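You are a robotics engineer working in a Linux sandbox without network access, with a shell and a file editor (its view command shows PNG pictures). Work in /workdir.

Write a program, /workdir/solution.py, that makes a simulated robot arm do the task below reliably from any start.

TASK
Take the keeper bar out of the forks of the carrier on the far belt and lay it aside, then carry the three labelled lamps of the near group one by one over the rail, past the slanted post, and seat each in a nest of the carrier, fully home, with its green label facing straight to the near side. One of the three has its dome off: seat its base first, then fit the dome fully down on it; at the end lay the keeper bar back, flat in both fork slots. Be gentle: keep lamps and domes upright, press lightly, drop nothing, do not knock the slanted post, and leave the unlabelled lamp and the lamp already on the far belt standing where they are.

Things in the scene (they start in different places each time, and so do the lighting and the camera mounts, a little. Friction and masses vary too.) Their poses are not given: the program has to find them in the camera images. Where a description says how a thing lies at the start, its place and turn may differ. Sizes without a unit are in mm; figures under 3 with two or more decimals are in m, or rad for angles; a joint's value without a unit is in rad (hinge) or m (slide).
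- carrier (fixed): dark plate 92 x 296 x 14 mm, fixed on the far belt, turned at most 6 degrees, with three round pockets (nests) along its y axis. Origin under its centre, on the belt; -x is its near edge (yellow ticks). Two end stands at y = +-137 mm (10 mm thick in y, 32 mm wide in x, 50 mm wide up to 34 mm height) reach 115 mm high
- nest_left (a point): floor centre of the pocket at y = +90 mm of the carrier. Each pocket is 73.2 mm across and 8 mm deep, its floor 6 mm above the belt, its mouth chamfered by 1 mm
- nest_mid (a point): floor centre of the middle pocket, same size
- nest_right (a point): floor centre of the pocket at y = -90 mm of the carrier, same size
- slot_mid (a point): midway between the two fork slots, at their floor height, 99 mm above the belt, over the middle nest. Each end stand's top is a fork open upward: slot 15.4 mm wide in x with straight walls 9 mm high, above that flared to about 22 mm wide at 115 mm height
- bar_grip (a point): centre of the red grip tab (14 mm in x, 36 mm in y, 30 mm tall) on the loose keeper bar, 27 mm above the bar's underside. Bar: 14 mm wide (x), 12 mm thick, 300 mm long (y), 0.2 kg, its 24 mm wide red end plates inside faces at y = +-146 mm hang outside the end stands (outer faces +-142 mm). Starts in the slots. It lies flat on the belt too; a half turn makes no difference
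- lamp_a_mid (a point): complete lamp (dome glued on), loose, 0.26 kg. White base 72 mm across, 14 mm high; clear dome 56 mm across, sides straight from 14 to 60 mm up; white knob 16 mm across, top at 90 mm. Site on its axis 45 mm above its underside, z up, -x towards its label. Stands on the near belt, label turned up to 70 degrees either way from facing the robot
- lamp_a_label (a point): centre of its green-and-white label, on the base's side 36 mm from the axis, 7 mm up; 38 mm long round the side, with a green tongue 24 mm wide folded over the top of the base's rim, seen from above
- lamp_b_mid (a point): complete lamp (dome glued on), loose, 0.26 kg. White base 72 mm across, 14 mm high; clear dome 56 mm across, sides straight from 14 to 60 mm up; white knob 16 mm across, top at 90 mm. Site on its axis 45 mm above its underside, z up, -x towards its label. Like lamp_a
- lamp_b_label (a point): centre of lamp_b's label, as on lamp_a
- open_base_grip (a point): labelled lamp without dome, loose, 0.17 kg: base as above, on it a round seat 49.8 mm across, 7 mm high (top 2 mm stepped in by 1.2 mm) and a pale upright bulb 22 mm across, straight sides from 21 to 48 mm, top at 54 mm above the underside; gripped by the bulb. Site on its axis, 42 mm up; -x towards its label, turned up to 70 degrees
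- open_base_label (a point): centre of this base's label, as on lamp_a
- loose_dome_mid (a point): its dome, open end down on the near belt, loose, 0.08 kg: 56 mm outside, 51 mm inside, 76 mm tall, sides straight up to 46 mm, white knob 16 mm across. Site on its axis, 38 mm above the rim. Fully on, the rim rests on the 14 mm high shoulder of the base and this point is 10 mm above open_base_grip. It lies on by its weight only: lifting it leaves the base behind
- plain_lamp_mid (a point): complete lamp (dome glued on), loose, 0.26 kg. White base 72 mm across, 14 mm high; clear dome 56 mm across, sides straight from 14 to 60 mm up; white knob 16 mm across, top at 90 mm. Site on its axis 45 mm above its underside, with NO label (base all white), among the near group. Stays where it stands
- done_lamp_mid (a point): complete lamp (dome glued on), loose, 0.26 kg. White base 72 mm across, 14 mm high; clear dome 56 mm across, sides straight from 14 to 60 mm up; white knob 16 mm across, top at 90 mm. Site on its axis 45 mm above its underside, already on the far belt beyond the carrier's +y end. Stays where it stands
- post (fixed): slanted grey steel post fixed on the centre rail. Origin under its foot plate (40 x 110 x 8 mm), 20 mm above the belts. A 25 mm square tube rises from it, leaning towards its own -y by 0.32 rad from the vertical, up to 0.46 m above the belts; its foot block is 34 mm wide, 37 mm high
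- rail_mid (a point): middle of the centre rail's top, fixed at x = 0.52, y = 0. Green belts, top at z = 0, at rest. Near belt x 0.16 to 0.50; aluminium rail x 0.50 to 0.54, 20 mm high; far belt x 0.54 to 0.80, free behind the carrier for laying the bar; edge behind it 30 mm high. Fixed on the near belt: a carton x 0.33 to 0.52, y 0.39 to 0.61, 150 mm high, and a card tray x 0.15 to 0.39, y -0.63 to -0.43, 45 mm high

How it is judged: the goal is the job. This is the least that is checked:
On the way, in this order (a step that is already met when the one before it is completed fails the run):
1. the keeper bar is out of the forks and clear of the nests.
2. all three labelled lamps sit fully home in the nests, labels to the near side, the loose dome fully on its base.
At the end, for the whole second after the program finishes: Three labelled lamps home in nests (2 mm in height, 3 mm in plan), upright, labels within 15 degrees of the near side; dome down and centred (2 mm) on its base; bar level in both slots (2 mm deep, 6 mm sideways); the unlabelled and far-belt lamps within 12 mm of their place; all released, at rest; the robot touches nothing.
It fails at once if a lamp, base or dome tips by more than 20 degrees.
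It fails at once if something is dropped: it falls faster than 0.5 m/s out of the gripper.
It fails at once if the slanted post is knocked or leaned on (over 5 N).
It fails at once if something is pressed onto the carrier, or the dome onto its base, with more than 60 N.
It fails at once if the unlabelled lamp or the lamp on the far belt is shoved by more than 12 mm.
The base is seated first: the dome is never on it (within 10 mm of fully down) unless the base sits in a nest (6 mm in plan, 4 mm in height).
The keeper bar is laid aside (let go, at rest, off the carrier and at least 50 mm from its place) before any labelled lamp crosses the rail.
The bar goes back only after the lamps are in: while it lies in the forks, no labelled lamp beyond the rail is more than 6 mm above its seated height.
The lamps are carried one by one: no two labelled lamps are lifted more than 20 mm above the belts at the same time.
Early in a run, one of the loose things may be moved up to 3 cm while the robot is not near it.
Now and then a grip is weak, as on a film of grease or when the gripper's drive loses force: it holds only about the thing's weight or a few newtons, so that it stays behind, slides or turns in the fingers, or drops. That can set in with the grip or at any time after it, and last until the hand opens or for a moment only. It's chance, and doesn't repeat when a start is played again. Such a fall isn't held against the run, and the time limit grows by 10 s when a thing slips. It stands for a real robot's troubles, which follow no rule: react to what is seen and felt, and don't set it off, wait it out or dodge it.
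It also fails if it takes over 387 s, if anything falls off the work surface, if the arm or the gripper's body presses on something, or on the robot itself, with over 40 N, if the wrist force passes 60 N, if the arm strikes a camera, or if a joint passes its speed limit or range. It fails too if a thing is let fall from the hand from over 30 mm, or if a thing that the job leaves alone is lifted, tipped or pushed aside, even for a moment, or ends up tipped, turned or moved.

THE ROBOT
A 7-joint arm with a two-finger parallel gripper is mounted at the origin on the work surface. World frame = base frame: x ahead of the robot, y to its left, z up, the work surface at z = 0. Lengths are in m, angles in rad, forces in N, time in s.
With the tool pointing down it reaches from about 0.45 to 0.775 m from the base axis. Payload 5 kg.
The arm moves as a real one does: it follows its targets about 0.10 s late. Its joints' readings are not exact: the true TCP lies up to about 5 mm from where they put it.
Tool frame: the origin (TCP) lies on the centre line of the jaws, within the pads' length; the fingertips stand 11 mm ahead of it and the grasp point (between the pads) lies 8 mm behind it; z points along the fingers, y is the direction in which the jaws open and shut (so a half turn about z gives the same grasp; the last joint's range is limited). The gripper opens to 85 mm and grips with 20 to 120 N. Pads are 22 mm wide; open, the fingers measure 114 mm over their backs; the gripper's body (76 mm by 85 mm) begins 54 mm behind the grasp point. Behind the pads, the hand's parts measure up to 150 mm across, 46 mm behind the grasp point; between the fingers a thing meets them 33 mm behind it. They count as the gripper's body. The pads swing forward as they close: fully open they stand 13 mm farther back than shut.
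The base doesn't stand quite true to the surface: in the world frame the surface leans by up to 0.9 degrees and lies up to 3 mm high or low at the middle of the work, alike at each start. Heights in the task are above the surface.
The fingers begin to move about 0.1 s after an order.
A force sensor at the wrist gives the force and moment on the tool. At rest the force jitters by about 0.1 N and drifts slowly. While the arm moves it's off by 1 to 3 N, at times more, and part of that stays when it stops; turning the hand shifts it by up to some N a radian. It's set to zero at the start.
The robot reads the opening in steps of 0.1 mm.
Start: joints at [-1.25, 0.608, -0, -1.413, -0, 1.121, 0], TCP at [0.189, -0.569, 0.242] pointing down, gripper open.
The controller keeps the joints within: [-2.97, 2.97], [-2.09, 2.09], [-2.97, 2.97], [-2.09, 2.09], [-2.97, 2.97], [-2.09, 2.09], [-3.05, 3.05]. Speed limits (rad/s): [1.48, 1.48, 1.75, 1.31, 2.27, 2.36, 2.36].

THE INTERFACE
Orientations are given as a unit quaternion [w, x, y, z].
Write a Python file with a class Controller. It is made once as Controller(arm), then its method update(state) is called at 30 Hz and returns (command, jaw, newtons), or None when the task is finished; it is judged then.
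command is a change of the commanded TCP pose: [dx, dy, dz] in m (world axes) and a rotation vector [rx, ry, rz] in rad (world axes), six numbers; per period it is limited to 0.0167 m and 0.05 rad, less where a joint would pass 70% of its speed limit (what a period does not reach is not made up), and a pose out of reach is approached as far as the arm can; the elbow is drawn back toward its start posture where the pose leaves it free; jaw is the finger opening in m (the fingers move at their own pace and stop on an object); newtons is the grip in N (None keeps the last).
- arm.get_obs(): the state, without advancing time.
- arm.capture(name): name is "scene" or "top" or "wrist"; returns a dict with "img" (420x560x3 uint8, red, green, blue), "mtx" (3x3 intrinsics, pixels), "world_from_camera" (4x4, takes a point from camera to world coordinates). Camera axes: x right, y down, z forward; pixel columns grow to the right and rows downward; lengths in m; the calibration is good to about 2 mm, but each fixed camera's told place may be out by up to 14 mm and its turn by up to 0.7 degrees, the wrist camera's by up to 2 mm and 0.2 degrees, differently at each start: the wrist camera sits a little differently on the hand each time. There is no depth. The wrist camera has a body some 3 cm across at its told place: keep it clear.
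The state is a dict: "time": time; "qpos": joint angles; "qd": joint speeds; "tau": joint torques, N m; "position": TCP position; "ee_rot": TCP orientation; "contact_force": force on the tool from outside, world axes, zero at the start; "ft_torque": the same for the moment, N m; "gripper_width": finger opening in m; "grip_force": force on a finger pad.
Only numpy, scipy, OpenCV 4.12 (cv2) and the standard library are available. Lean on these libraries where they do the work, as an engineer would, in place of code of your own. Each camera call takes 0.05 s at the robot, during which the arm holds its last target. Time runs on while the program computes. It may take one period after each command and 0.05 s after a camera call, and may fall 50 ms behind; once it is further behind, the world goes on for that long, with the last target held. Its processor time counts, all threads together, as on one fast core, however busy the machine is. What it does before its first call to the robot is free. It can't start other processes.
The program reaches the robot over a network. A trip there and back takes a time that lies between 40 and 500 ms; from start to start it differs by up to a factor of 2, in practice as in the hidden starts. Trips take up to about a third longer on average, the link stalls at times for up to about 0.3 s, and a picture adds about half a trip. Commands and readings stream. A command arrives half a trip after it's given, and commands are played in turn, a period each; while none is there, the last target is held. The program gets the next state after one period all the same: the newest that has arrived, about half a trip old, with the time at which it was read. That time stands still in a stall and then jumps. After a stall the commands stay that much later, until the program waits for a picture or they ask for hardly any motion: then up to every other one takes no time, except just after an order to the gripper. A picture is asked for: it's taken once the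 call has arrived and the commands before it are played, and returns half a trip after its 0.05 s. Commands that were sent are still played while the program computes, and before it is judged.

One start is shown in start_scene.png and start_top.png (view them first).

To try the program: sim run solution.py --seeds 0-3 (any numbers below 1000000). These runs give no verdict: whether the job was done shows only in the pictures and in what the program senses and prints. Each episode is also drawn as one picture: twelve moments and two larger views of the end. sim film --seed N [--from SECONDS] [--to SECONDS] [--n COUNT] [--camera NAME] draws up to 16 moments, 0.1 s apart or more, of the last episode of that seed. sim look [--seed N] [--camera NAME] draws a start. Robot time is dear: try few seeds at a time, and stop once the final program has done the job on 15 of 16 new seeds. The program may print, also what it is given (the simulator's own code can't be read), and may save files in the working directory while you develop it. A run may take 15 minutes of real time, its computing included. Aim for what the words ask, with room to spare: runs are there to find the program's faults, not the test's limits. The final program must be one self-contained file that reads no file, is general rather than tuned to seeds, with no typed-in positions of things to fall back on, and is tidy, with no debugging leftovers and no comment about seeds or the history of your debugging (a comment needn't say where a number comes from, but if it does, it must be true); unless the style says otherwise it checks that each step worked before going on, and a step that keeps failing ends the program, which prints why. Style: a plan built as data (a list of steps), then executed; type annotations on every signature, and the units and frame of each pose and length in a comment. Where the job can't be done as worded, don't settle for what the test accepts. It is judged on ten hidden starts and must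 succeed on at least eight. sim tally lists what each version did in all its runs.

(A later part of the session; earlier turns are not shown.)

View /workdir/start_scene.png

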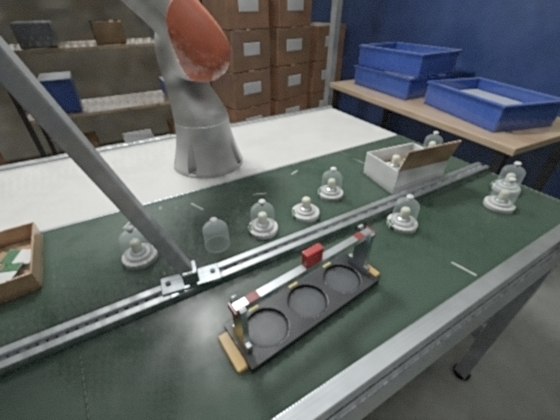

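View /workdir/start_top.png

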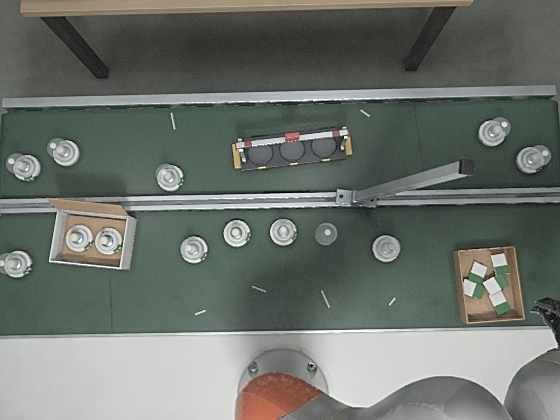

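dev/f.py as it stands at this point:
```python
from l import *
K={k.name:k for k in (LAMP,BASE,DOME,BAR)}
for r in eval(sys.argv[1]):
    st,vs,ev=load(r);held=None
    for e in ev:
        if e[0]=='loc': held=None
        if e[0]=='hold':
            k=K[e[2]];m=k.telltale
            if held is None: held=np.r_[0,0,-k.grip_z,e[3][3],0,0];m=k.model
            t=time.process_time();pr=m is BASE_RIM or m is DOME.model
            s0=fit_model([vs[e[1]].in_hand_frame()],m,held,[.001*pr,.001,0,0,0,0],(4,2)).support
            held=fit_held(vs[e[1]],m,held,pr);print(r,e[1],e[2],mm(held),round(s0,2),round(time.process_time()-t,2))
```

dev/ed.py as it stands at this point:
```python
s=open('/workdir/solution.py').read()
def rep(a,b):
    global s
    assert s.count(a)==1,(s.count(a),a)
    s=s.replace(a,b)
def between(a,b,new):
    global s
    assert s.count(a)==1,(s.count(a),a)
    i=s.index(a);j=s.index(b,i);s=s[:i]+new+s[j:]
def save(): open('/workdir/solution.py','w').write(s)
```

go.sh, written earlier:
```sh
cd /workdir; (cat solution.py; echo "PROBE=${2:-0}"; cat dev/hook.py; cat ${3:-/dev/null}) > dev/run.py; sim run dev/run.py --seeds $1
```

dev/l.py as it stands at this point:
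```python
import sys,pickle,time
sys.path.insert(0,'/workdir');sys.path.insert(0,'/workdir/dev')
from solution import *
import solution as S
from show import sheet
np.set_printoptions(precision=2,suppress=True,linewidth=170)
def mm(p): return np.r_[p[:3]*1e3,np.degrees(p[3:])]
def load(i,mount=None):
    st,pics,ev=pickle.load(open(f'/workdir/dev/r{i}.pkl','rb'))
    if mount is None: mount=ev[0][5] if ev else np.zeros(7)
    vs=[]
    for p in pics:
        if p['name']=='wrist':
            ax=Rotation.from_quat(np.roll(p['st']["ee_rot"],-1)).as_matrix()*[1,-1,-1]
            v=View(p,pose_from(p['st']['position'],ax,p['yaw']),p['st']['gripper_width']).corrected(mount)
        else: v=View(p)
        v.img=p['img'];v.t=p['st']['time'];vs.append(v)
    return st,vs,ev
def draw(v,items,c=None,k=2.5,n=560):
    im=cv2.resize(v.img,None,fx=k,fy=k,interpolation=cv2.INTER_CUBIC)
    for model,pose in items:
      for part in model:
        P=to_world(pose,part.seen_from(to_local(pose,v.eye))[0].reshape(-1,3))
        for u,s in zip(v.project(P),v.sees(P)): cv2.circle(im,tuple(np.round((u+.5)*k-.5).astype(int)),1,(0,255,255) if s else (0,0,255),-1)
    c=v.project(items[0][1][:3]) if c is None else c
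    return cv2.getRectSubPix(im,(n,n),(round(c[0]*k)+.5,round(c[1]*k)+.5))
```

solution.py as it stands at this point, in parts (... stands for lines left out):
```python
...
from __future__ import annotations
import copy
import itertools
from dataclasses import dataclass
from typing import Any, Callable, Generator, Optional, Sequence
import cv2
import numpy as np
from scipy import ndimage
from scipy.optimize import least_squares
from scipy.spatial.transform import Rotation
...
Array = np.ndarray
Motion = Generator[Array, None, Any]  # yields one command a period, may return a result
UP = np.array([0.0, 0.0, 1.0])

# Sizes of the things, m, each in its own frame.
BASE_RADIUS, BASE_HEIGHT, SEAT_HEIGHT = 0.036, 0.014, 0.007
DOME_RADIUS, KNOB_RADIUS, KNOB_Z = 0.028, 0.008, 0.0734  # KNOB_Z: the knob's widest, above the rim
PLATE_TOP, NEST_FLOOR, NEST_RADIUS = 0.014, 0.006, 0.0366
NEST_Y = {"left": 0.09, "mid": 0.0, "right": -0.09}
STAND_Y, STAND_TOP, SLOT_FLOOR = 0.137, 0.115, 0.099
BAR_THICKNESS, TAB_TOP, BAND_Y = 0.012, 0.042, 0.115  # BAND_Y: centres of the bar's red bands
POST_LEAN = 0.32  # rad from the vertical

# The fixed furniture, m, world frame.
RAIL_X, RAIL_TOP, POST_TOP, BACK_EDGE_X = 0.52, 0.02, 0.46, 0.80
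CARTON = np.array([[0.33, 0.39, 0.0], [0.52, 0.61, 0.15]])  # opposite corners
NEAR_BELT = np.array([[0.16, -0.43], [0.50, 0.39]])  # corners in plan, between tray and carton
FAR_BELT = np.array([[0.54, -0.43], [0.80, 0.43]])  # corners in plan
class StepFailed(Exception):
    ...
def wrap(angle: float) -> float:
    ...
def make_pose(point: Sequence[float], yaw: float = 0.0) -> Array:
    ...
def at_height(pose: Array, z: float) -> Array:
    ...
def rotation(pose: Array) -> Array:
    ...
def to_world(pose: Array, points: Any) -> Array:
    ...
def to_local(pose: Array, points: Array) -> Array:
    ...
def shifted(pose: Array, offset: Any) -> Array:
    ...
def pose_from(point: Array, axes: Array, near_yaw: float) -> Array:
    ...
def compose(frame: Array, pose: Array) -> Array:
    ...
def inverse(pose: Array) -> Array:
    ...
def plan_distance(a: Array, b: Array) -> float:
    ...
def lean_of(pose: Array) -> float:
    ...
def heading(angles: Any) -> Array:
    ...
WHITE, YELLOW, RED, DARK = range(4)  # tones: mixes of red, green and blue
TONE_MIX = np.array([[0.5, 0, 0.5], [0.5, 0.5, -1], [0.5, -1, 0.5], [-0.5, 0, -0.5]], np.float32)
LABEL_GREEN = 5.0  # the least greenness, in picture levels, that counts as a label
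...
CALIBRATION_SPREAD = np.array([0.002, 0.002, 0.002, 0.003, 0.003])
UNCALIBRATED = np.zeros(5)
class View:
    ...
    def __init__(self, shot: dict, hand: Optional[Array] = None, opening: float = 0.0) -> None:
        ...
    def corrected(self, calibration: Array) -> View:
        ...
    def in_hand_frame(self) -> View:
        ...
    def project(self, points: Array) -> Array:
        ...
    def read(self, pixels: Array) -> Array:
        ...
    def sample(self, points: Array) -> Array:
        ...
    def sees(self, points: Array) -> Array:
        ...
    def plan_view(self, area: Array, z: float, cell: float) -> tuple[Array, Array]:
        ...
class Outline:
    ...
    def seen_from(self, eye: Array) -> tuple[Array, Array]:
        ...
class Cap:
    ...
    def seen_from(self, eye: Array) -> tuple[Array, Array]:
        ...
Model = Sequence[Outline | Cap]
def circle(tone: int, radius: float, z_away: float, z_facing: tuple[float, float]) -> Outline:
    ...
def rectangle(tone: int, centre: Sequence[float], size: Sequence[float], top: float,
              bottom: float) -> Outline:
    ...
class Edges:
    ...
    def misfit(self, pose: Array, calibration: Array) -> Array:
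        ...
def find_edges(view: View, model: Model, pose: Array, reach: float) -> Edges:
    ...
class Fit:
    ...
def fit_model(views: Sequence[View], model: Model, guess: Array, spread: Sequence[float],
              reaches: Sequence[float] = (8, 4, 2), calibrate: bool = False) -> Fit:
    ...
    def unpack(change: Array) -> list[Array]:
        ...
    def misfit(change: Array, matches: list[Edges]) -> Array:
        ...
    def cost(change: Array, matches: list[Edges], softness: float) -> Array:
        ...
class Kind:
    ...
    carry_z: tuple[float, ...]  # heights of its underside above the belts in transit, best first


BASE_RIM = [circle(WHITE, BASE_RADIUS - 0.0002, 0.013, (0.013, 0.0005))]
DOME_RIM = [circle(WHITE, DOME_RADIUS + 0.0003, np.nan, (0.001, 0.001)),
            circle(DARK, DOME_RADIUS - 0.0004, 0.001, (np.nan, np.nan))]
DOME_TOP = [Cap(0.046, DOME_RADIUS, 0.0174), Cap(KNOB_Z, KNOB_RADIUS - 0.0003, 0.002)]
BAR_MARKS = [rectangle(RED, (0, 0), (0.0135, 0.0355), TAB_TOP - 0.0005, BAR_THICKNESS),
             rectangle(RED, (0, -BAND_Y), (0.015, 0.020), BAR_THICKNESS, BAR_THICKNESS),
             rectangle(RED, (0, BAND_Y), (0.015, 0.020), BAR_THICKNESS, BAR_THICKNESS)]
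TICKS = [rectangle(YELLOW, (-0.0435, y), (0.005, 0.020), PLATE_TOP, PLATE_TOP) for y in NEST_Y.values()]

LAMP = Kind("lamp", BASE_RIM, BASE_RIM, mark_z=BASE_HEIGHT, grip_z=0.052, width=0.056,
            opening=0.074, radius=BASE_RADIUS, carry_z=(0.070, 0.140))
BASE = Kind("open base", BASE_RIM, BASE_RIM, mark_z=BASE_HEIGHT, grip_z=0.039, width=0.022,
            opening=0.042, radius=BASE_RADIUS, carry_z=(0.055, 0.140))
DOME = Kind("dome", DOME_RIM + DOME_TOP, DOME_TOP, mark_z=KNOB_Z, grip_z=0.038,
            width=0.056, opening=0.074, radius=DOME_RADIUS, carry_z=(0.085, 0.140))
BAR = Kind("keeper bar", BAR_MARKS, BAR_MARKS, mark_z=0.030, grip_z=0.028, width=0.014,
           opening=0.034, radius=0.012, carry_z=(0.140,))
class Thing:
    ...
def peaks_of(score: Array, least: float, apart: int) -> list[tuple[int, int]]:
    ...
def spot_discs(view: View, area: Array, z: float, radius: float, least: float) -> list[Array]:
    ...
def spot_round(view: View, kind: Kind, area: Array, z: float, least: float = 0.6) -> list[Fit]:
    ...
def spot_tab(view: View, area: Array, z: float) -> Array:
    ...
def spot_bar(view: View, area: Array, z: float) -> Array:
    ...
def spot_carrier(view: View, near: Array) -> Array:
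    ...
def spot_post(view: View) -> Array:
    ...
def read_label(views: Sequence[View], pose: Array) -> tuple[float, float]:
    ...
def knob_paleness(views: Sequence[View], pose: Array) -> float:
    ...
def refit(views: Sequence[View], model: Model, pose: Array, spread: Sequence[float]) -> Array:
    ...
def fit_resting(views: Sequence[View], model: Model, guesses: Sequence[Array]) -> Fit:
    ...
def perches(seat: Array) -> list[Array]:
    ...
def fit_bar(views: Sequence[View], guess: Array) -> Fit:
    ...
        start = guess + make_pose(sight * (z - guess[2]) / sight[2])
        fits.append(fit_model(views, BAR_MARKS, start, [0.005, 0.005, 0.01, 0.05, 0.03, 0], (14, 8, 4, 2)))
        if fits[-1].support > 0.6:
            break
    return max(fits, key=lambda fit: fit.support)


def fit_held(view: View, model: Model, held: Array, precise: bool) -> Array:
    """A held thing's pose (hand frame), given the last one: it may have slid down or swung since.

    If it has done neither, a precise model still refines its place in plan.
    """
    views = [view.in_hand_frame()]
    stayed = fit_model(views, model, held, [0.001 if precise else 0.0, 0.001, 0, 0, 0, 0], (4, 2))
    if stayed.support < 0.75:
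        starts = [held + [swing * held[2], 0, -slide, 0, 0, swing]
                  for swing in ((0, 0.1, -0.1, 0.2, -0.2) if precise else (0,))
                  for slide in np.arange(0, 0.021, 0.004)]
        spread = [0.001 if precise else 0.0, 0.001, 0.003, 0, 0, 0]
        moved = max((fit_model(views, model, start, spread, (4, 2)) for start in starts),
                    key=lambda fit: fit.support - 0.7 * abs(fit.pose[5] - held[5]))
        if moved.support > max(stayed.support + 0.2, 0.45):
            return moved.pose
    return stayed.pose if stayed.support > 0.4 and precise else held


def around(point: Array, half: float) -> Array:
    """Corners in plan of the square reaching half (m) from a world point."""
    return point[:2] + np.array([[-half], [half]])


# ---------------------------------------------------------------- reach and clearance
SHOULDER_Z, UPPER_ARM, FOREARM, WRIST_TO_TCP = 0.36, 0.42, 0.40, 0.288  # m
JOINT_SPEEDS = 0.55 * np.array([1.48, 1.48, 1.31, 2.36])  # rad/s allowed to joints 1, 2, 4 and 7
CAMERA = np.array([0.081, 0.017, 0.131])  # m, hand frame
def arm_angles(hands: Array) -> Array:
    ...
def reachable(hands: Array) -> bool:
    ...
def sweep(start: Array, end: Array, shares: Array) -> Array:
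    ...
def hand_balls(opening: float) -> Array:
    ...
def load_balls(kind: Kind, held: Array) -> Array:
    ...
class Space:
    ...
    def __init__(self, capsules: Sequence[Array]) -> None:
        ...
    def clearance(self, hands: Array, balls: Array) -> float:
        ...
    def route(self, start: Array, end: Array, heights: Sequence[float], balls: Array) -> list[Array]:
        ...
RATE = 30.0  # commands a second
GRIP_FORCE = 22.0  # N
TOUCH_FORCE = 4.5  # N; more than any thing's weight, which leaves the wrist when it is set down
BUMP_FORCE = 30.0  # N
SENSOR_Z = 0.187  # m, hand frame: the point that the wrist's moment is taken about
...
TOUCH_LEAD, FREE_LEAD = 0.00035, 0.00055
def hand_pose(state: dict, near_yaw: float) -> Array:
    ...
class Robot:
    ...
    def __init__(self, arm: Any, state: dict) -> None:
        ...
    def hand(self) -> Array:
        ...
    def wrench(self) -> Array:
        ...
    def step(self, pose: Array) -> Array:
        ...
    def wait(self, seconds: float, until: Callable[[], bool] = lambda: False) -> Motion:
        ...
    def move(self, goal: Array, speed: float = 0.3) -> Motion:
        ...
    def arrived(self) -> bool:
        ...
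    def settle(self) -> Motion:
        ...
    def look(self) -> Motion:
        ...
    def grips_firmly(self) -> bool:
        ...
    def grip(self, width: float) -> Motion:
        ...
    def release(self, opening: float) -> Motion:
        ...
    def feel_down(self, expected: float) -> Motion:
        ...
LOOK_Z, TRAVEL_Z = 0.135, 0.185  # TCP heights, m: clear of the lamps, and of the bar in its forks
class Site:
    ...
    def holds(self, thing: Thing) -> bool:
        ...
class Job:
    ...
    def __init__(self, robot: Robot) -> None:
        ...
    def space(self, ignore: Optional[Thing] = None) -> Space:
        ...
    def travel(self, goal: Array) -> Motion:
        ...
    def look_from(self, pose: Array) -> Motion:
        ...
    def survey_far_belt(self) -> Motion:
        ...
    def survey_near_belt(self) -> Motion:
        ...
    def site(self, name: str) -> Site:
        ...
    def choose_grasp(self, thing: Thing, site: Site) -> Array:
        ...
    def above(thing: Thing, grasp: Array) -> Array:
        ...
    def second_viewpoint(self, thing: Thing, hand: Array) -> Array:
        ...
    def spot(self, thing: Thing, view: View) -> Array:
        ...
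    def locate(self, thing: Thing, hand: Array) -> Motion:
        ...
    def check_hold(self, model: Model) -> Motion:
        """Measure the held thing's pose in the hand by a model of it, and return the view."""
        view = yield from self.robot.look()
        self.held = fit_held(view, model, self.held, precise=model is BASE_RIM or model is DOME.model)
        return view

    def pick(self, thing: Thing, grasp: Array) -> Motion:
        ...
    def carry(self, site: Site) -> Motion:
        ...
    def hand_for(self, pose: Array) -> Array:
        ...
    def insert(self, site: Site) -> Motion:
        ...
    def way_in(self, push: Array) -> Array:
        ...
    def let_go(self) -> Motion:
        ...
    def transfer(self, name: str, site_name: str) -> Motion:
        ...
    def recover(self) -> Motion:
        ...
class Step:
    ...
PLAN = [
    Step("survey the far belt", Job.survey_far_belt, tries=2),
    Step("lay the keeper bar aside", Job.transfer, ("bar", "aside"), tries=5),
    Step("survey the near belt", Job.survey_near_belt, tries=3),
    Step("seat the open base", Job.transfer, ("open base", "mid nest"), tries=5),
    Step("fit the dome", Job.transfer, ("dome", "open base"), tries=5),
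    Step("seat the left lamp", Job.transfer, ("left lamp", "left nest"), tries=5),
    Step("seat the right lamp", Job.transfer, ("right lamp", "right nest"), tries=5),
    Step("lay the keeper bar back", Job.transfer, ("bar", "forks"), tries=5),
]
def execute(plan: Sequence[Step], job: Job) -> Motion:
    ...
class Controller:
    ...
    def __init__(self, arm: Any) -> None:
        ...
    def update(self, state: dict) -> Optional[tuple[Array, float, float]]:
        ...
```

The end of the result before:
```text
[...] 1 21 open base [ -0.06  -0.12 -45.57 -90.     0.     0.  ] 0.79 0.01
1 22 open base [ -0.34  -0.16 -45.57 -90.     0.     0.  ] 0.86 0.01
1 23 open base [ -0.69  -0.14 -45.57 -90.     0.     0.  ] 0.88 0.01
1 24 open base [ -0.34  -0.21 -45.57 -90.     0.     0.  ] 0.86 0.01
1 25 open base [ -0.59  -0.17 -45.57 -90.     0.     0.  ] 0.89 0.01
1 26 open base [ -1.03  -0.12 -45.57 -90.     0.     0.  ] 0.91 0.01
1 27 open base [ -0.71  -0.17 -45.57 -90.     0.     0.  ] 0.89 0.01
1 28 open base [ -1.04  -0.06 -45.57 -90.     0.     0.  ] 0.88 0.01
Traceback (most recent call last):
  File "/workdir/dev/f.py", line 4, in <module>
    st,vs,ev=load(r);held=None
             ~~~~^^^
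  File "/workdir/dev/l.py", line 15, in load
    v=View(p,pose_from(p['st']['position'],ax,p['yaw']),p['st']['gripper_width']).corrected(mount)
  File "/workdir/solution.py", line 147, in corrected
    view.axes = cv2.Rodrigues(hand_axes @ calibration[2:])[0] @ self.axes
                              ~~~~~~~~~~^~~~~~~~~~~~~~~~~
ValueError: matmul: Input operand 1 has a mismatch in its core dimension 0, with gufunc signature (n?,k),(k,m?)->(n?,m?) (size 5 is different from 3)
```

```bash
cd /workdir; sed -i 's/ev\[0\]\[5\] if ev else np.zeros(7)/ev[0][5][:5] if ev else np.zeros(5)/' dev/l.py; cp dev/f.py dev/holds.py; python3 dev/holds.py 2,3; cat > dev/f.py <<'E'
from l import *
ims=[]
for r in (2,3):
    st,vs,ev=load(r)
    for e in ev:
        if e[0]=='hold' and e[2]=='keeper bar' and e[1] in (8,10,52,55): ims.append(draw(vs[e[1]].in_hand_frame(),[(BAR_MARKS,e[3])],(320,185),1.5))
sheet(ims)
E
python3 dev/f.py
```

View /workdir/m.png

```text
2 8 keeper bar [  0.   0. -28. -90.   0.   0.] 0.3 0.04
2 9 keeper bar [  0.     0.01 -29.16 -90.     0.     0.  ] 0.2 0.04
2 10 keeper bar [  0.     0.01 -29.16 -90.     0.     0.  ] 0.13 0.04
2 20 open base [ -0.26  -0.42 -39.   -90.     0.     0.  ] 0.77 0.01
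2 21 open base [  0.24  -0.   -39.   -90.     0.     0.  ] 0.83 0.01
2 22 open base [  0.17  -0.02 -39.   -90.     0.     0.  ] 0.88 0.01
2 23 open base [ -0.1   -0.16 -39.   -90.     0.     0.  ] 0.83 0.01
2 28 dome [  0.48   0.27 -38.   -90.     0.     0.  ] 0.82 0.02
2 29 dome [  0.48   0.07 -38.92 -90.     0.     0.  ] 0.35 0.07
2 30 dome [  0.48   0.07 -38.92 -90.     0.     0.  ] 0.86 0.01
2 37 lamp [  0.72  -0.48 -52.    90.     0.     0.  ] 0.74 0.35
2 38 lamp [  0.85  -0.37 -52.    90.     0.     0.  ] 0.75 0.31
2 39 lamp [  0.79  -0.31 -52.    90.     0.     0.  ] 0.73 0.31
2 44 lamp [ -0.15   0.21 -52.   -90.     0.     0.  ] 0.95 0.01
2 45 lamp [ -0.09   0.15 -52.   -90.     0.     0.  ] 0.86 0.01
2 46 lamp [ -0.07   0.23 -52.   -90.     0.     0.  ] 0.91 0.01
2 51 keeper bar [  0.     0.05 -29.52 -90.     0.     0.  ] 0.23 0.04
2 52 keeper bar [  0.     0.05 -29.52 -90.     0.     0.  ] 0.47 0.04
2 53 keeper bar [  0.     0.05 -29.52 -90.     0.     0.  ] 0.43 0.04
2 54 keeper bar [  0.     0.05 -29.52 -90.     0.     0.  ] 0.43 0.04
2 55 keeper bar [  0.     0.05 -29.52 -90.     0.     0.  ] 0.47 0.04
3 8 keeper bar [  0.   0. -28. -90.   0.   0.] 0.13 0.04
3 9 keeper bar [  0.     0.97 -24.78 -90.     0.     0.  ] 0.2 0.05
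3 10 keeper bar [  0.     0.97 -24.78 -90.     0.     0.  ] 0.43 0.04
3 20 open base [  0.25  -0.03 -39.   -90.     0.     0.  ] 0.83 0.01
3 21 open base [  0.1   -0.11 -39.   -90.     0.     0.  ] 0.75 0.01
3 22 open base [  0.12  -0.05 -39.   -90.     0.     0.  ] 0.83 0.01
3 27 dome [  0.48   0.25 -38.   -90.     0.     0.  ] 0.65 0.4
3 28 dome [  0.48   0.25 -38.   -90.     0.     0.  ] 0.61 0.06
3 29 dome [  0.48  -0.07 -38.62 -90.     0.     0.  ] 0.55 0.06
3 34 dome [ -0.8   -0.03 -44.87 -90.     0.     0.  ] 0.2 0.39
3 35 dome [ -0.8   -0.03 -44.87 -90.     0.     0.  ] 0.46 0.08
3 36 dome [ -0.8   -0.03 -44.87 -90.     0.     0.  ] 0.56 0.07
3 39 dome [  0.4    0.27 -38.   -90.     0.     0.  ] 0.65 0.44
3 40 dome [  0.4   -0.08 -38.6  -90.     0.     0.  ] 0.51 0.06
3 41 dome [  0.4   -0.08 -38.6  -90.     0.     0.  ] 0.76 0.01
3 46 dome [ -0.77  -0.08 -44.82 -90.     0.     0.  ] 0.19 0.39
3 47 dome [ -0.77  -0.08 -44.82 -90.     0.     0.  ] 0.46 0.06
3 48 dome [ -0.77  -0.08 -44.82 -90.     0.     0.  ] 0.59 0.08
3 51 dome [  0.47   0.3  -38.   -90.     0.     0.  ] 0.65 0.42
3 52 dome [  0.47  -0.03 -38.65 -90.     0.     0.  ] 0.38 0.07
3 53 dome [  0.47  -0.03 -38.65 -90.     0.     0.  ] 0.79 0.01
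```

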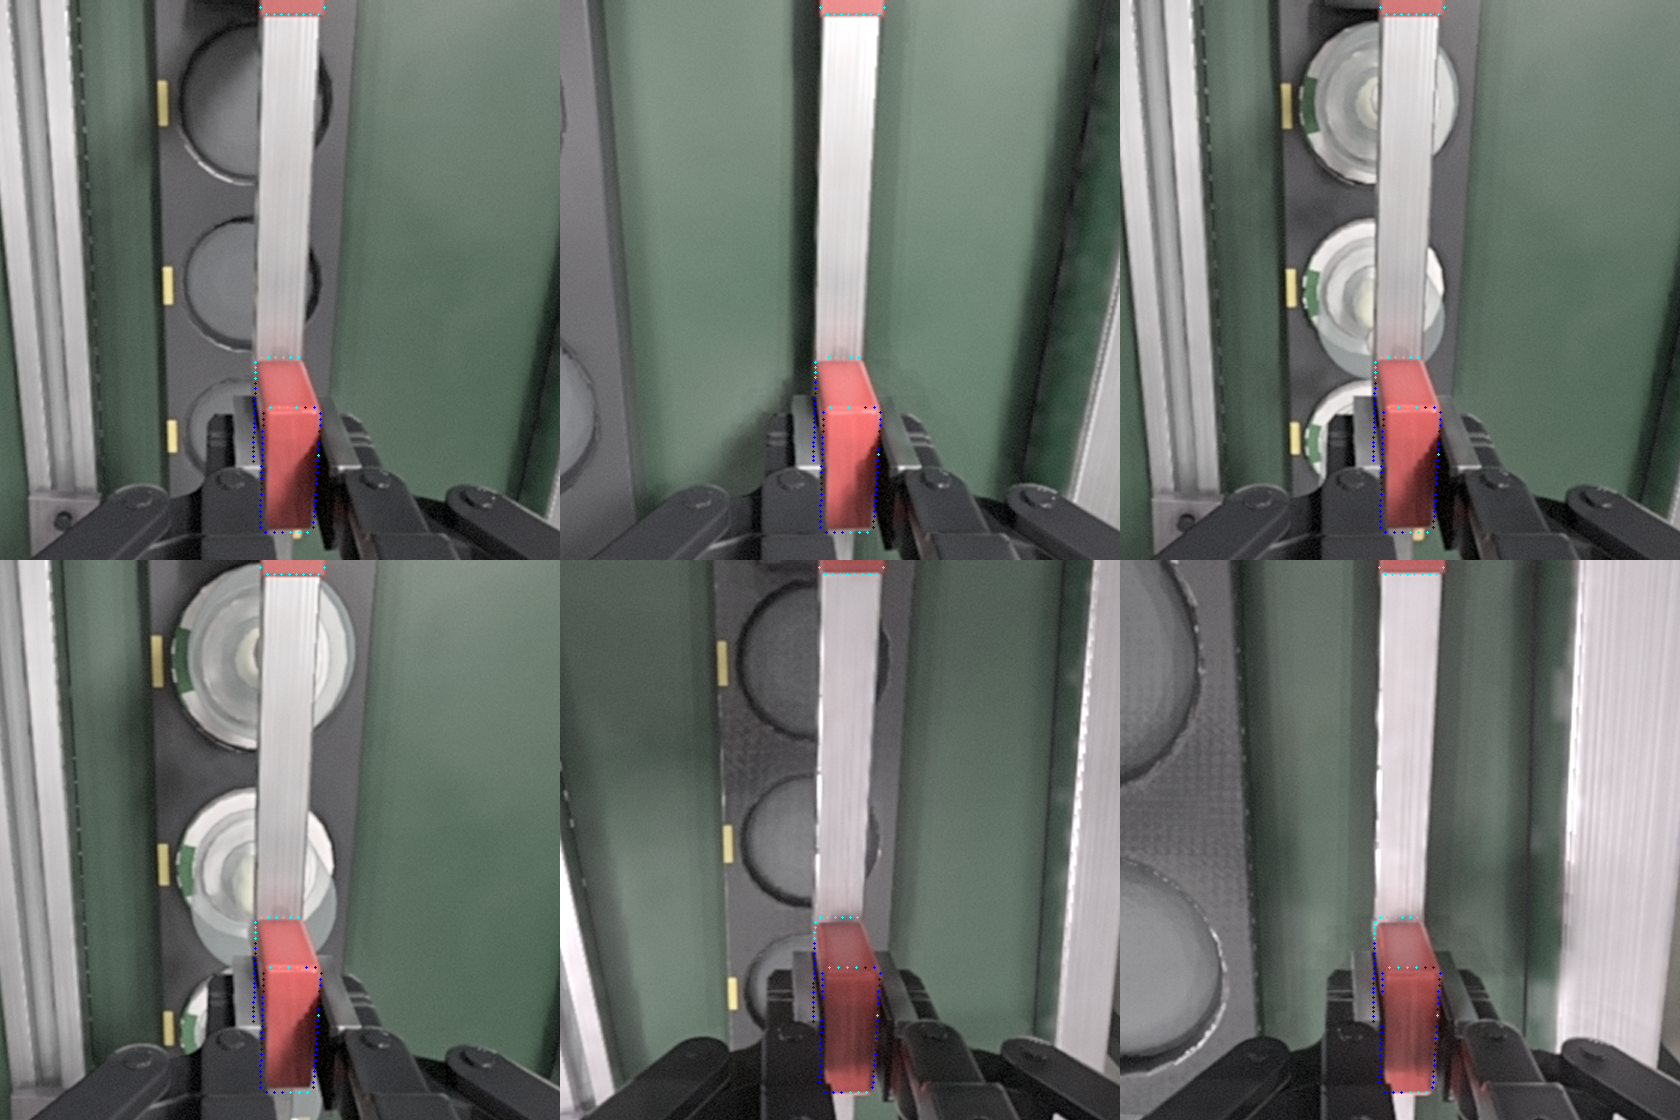

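```bash
cd /workdir/dev; python3 - <<'E'
from ed import *
between("def fit_held(","def around(",'''def fit_held(view: View, model: Model, held: Array) -> Array:
    """A held round thing's pose (hand frame), given the last one: it may have slid or swung since."""
    views, has_rim = [view.in_hand_frame()], model is not DOME_TOP  # without a rim, only a slide shows
    stayed = fit_model(views, model, held, [0.001 * has_rim, 0.001, 0.0002, 0, 0, 0], (4, 2))
    if stayed.support < 0.72:
        starts = [held + [swing * held[2], 0, -slide, 0, 0, swing]
                  for swing in ((0, 0.1, -0.1, 0.2, -0.2) if has_rim else (0,))
                  for slide in np.arange(-0.004, 0.021, 0.004)]
        spread = [0.001 * has_rim, 0.001, 0.003, 0, 0, 0]
        moved = max((fit_model(views, model, start, spread, (4, 2)) for start in starts),
                    key=lambda fit: fit.support - 0.7 * abs(fit.pose[5] - held[5]))
        if moved.support > max(stayed.support + 0.2, 0.45):
            return moved.pose
    return stayed.pose if stayed.support > 0.4 and has_rim else held


def fit_held_bar(view: View, held: Array) -> Array:
    """The held bar's pose (hand frame), given the last one, by the far top edge of its tab."""
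    heights = np.arange(0.010, TAB_TOP + 0.008, 0.00025)
    far_end = held[:3] + [-TAB_LENGTH / 2, 0, 0] + heights[:, None] * UP
    red = heights[view.in_hand_frame().sample(far_end)[:, RED] > 9]
    slide = TAB_TOP - 0.0015 - red.max() if len(red) else 0.0
    return held - make_pose(slide * UP) if abs(slide) > 0.0025 else held


''')
rep("        self.held = fit_held(view, model, self.held, precise=model is BASE_RIM or model is DOME.model)\n",'''        if self.load.kind is BAR:
            self.held = fit_held_bar(view, self.held)
        else:
            self.held = fit_held(view, model, self.held)
''')
rep("BAR_THICKNESS, TAB_TOP, BAND_Y = 0.012, 0.042, 0.115  # BAND_Y: centres of the bar's red bands","BAR_THICKNESS, TAB_LENGTH, TAB_TOP = 0.012, 0.036, 0.042\nBAND_Y = 0.115  # centres of the bar's red bands")
rep("(0.0135, 0.0355)","(0.0135, TAB_LENGTH - 0.0005)")
save()
E
cd ..; cat > dev/f.py <<'E'
from l import *
for r in range(4):
    st,vs,ev=load(r)
    for e in ev:
        if e[0]=='hold' and e[2]=='keeper bar': print(r,e[1],[round(fit_held_bar(vs[e[1]],e[3]+make_pose(d*UP))[2]*1e3,1) for d in (0,.005,.015)],end='; ')
E
python3 dev/f.py; echo; bash dev/go.sh 4-7 > dev/out.txt; grep -v " hold " dev/out.txt
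```

```text
0 8 [np.float64(-25.2), np.float64(-23.0), np.float64(-25.2)]; 0 9 [np.float64(-25.2), np.float64(-23.0), np.float64(-25.2)]; 1 8 [np.float64(-24.2), np.float64(-23.0), np.float64(-24.2)]; 1 9 [np.float64(-24.5), np.float64(-23.0), np.float64(-24.5)]; 2 8 [np.float64(-28.0), np.float64(-28.0), np.float64(-28.0)]; 2 9 [np.float64(-28.0), np.float64(-28.0), np.float64(-28.0)]; 2 10 [np.float64(-28.0), np.float64(-28.0), np.float64(-28.0)]; 2 51 [np.float64(-28.0), np.float64(-28.5), np.float64(-28.5)]; 2 52 [np.float64(-28.0), np.float64(-28.5), np.float64(-28.5)]; 2 53 [np.float64(-28.0), np.float64(-28.5), np.float64(-28.5)]; 2 54 [np.float64(-28.0), np.float64(-28.5), np.float64(-28.5)]; 2 55 [np.float64(-28.0), np.float64(-28.5), np.float64(-28.5)]; 3 8 [np.float64(-25.5), np.float64(-23.0), np.float64(-25.5)]; 3 9 [np.float64(-28.0), np.float64(-25.7), np.float64(-25.7)]; 3 10 [np.float64(-25.2), np.float64(-23.0), np.float64(-25.2)]; 
seed 4: ran (192.12 s, 1.94 s of it while the program computed)
  peaks (forces smoothed over 0.04 s; joint_speed as a share of its limit): {'wrist_N': 12.93, 'joint_speed': 0.51}
  printed:
           [14.8 #5] carrier [669.21  16.27  -2.24  -4.3   -0.34   0.  ] [ 0.43  0.01 -0.14  1.31 -0.55] post [ 520.   -190.     20.    505.44 -335.08  460.  ] 2
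     15.6 s  survey the far belt: done
           [18.1 #7] loc keeper bar [670.18  14.86  94.55  -4.32  -0.81   0.  ] in carrier [ 0.94 -0.98 96.67 -0.02 -0.47 -0.04]
           [36.1 #10] touch -0.82 [-0.55  0.24  4.48 -0.28  0.19 -0.03]
           [36.1 #10] in; aim shift [-0.    0.   -0.82]
           [40.2 #12] loc keeper bar [758.28   8.69  -4.64  -4.24  -0.5    0.  ] in carrier [88.88  1.05 -2.33  0.06 -0.15 -0.01]
     40.9 s  lay the keeper bar aside: done
     54.8 s  survey the near belt: done
           [58.5 #19] loc open base [420.98 180.44  -2.69  64.     0.     0.  ]
           [84.2 #22] touch -0.53 [-0.28  0.67  4.61  0.07  0.17 -0.01]
           [84.2 #22] in; aim shift [-0.5   0.28 -0.53]
           [88.0 #24] loc open base [668.93  15.06   3.15  -4.3    0.     0.  ] in carrier [-0.32  0.13  5.56 -0.    0.34  0.03]
     88.6 s  seat the open base: done
           [93.1 #26] loc dome [ 398.24 -141.07   -1.11    0.      0.      0.  ]
           [120.3 #29] touch -0.58 [-0.49 -0.97  4.67 -0.16  0.17  0.01]
           [120.3 #29] in; aim shift [ 0.    0.21 -0.58]
           [126.6 #31] loc dome [669.41  15.35  16.3   -4.3   -0.34   0.  ] in carrier [ 0.14  0.44 19.49  0.   -0.    0.  ]
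    127.2 s  fit the dome: done
           [134.6 #33] loc lamp [391.18 308.33  -3.96 -50.     0.     0.  ]
    140.8 s  seat the left lamp: failed, it slipped out of the fingers
           [145.2 #35] loc lamp [391.33 308.28  -3.61 -50.     0.     0.  ]
           [168.9 #38] touch -0.59 [-0.5  -1.33  4.72 -0.23  0.12 -0.  ]
           [168.9 #38] in; aim shift [-0.05  0.66 -0.59]
           [172.4 #40] loc lamp [675.94 106.21   1.39  -4.31   0.     0.  ] in carrier [ 0.33 90.48  5.23 -0.    0.34  0.03]
    173.3 s  seat the left lamp: done
    178.6 s  seat the right lamp: failed, it is not in sight
    181.5 s  seat the right lamp: failed, it is not in sight
    184.4 s  seat the right lamp: failed, it is not in sight
    187.4 s  seat the right lamp: failed, it is not in sight
    190.4 s  seat the right lamp: failed, it is not in sight
    Stopping: could not seat the right lamp in 5 tries, for the reasons above.
    log r7
seed 5: ran (74.78 s, 2.51 s of it while the program computed)
  peaks (forces smoothed over 0.04 s; joint_speed as a share of its limit): {'wrist_N': 6.29, 'joint_speed': 0.52}
  printed:
           [15.2 #5] carrier [657.97  19.57  -1.46  -2.04  -0.34   0.  ] [ 0.47  0.17 -0.4   1.6   0.49] post [ 520.   -175.     20.    505.44 -320.08  460.  ] 2
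     15.8 s  survey the far belt: done
           [17.9 #7] loc keeper bar [659.11  19.79  97.2   -1.98  -0.06   0.  ] in carrier [ 0.22 -0.67 98.33  0.06  0.28  0.01]
           [33.3 #10] touch -1.84 [-0.51 -0.14  4.49  0.06  0.21  0.01]
           [33.3 #10] in; aim shift [-0.    0.01 -1.84]
           [36.8 #12] loc keeper bar [759.21  16.47  -4.31  -2.07  -0.68   0.  ] in carrier [99.9   0.93 -2.87 -0.03 -0.35 -0.01]
     37.2 s  lay the keeper bar aside: done
     50.4 s  survey the near belt: failed, cannot tell which lamp has no dome
     61.5 s  survey the near belt: failed, cannot tell which lamp has no dome
     72.6 s  survey the near belt: failed, cannot tell which lamp has no dome
    Stopping: could not survey the near belt in 3 tries, for the reasons above.
    log r5
seed 6: ran (53.58 s, 0.93 s of it while the program computed)
  peaks (forces smoothed over 0.04 s; joint_speed as a share of its limit): {'wrist_N': 7.47, 'joint_speed': 0.51}
  printed:
           [13.4 #5] carrier [644.51  -9.39   1.2   -0.95  -0.29   0.  ] [ 0.59  0.31 -0.96  1.85  0.03] post [ 520.   -220.     20.    505.44 -365.08  460.  ] 2
     14.0 s  survey the far belt: done
           [16.4 #7] loc keeper bar [646.32 -10.1   97.65  -1.    -1.04   0.  ] in carrier [ 1.13 -0.06 95.91 -0.05 -0.75 -0.01]
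           [34.3 #10] touch -4.34 None
           [34.3 #10] in; aim shift [-0.    0.02 -4.34]
           [38.0 #12] loc keeper bar [756.25 -12.43  -1.72  -0.94  -0.62   0.  ] in carrier [110.71   1.02  -2.8    0.01  -0.33  -0.01]
     38.5 s  lay the keeper bar aside: done
     51.4 s  survey the near belt: done
     51.4 s  seat the open base: failed, there is no room to grip it
     51.4 s  seat the open base: failed, there is no room to grip it
     51.4 s  seat the open base: failed, there is no room to grip it
     51.4 s  seat the open base: failed, there is no room to grip it
     51.4 s  seat the open base: failed, there is no room to grip it
    Stopping: could not seat the open base in 5 tries, for the reasons above.
    log r4
seed 7: ran (78.71 s, 1.18 s of it while the program computed)
  peaks (forces smoothed over 0.04 s; joint_speed as a share of its limit): {'wrist_N': 7.57, 'joint_speed': 0.51}
  printed:
           [13.4 #5] carrier [657.56  25.99  -0.07  -2.64  -0.25   0.  ] [ 0.59  0.07 -0.35  1.85 -0.61] post [ 520.   -205.     20.    491.03 -347.9   460.  ] 2
     13.8 s  survey the far belt: done
           [16.1 #7] loc keeper bar [658.01  26.7   97.72  -2.64  -0.67   0.  ] in carrier [ 0.61  1.7  97.26  0.   -0.42 -0.02]
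           [31.7 #10] touch -2.77 [-0.41  0.56  4.52 -0.32  0.17 -0.02]
           [31.7 #10] in; aim shift [-0.    0.01 -2.77]
           [35.1 #12] loc keeper bar [757.92  19.61  -2.38  -2.55  -0.51   0.  ] in carrier [100.2    0.62  -2.39   0.09  -0.26  -0.01]
     35.6 s  lay the keeper bar aside: done
     48.1 s  survey the near belt: done
           [52.6 #19] loc open base [ 431.28 -133.29    1.81   54.      0.      0.  ]
           [72.1 #22] touch -0.46 [-1.07 -0.09  4.6  -0.03  0.25 -0.01]
           [72.1 #22] in; aim shift [-0.8   0.41 -0.46]
           [75.4 #24] loc open base [656.96  24.42   5.07  -4.65   0.     0.  ] in carrier [-0.25  0.1   5.2  -2.    0.25  0.01]
     75.9 s  seat the open base: done
     75.9 s  fit the dome: failed, there is no room to grip it
     77.0 s  fit the dome: failed, there is no room to grip it
     77.0 s  fit the dome: failed, there is no room to grip it
     77.0 s  fit the dome: failed, there is no room to grip it
     77.0 s  fit the dome: failed, there is no room to grip it
    Stopping: could not fit the dome in 5 tries, for the reasons above.
    log r6
seed 4 drawn, picture: /workdir/pics/film_12_4.png
seed 5 drawn, picture: /workdir/pics/film_12_5.png
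seed 6 drawn, picture: /workdir/pics/film_12_6.png
seed 7 drawn, picture: /workdir/pics/film_12_7.png
4 run
```

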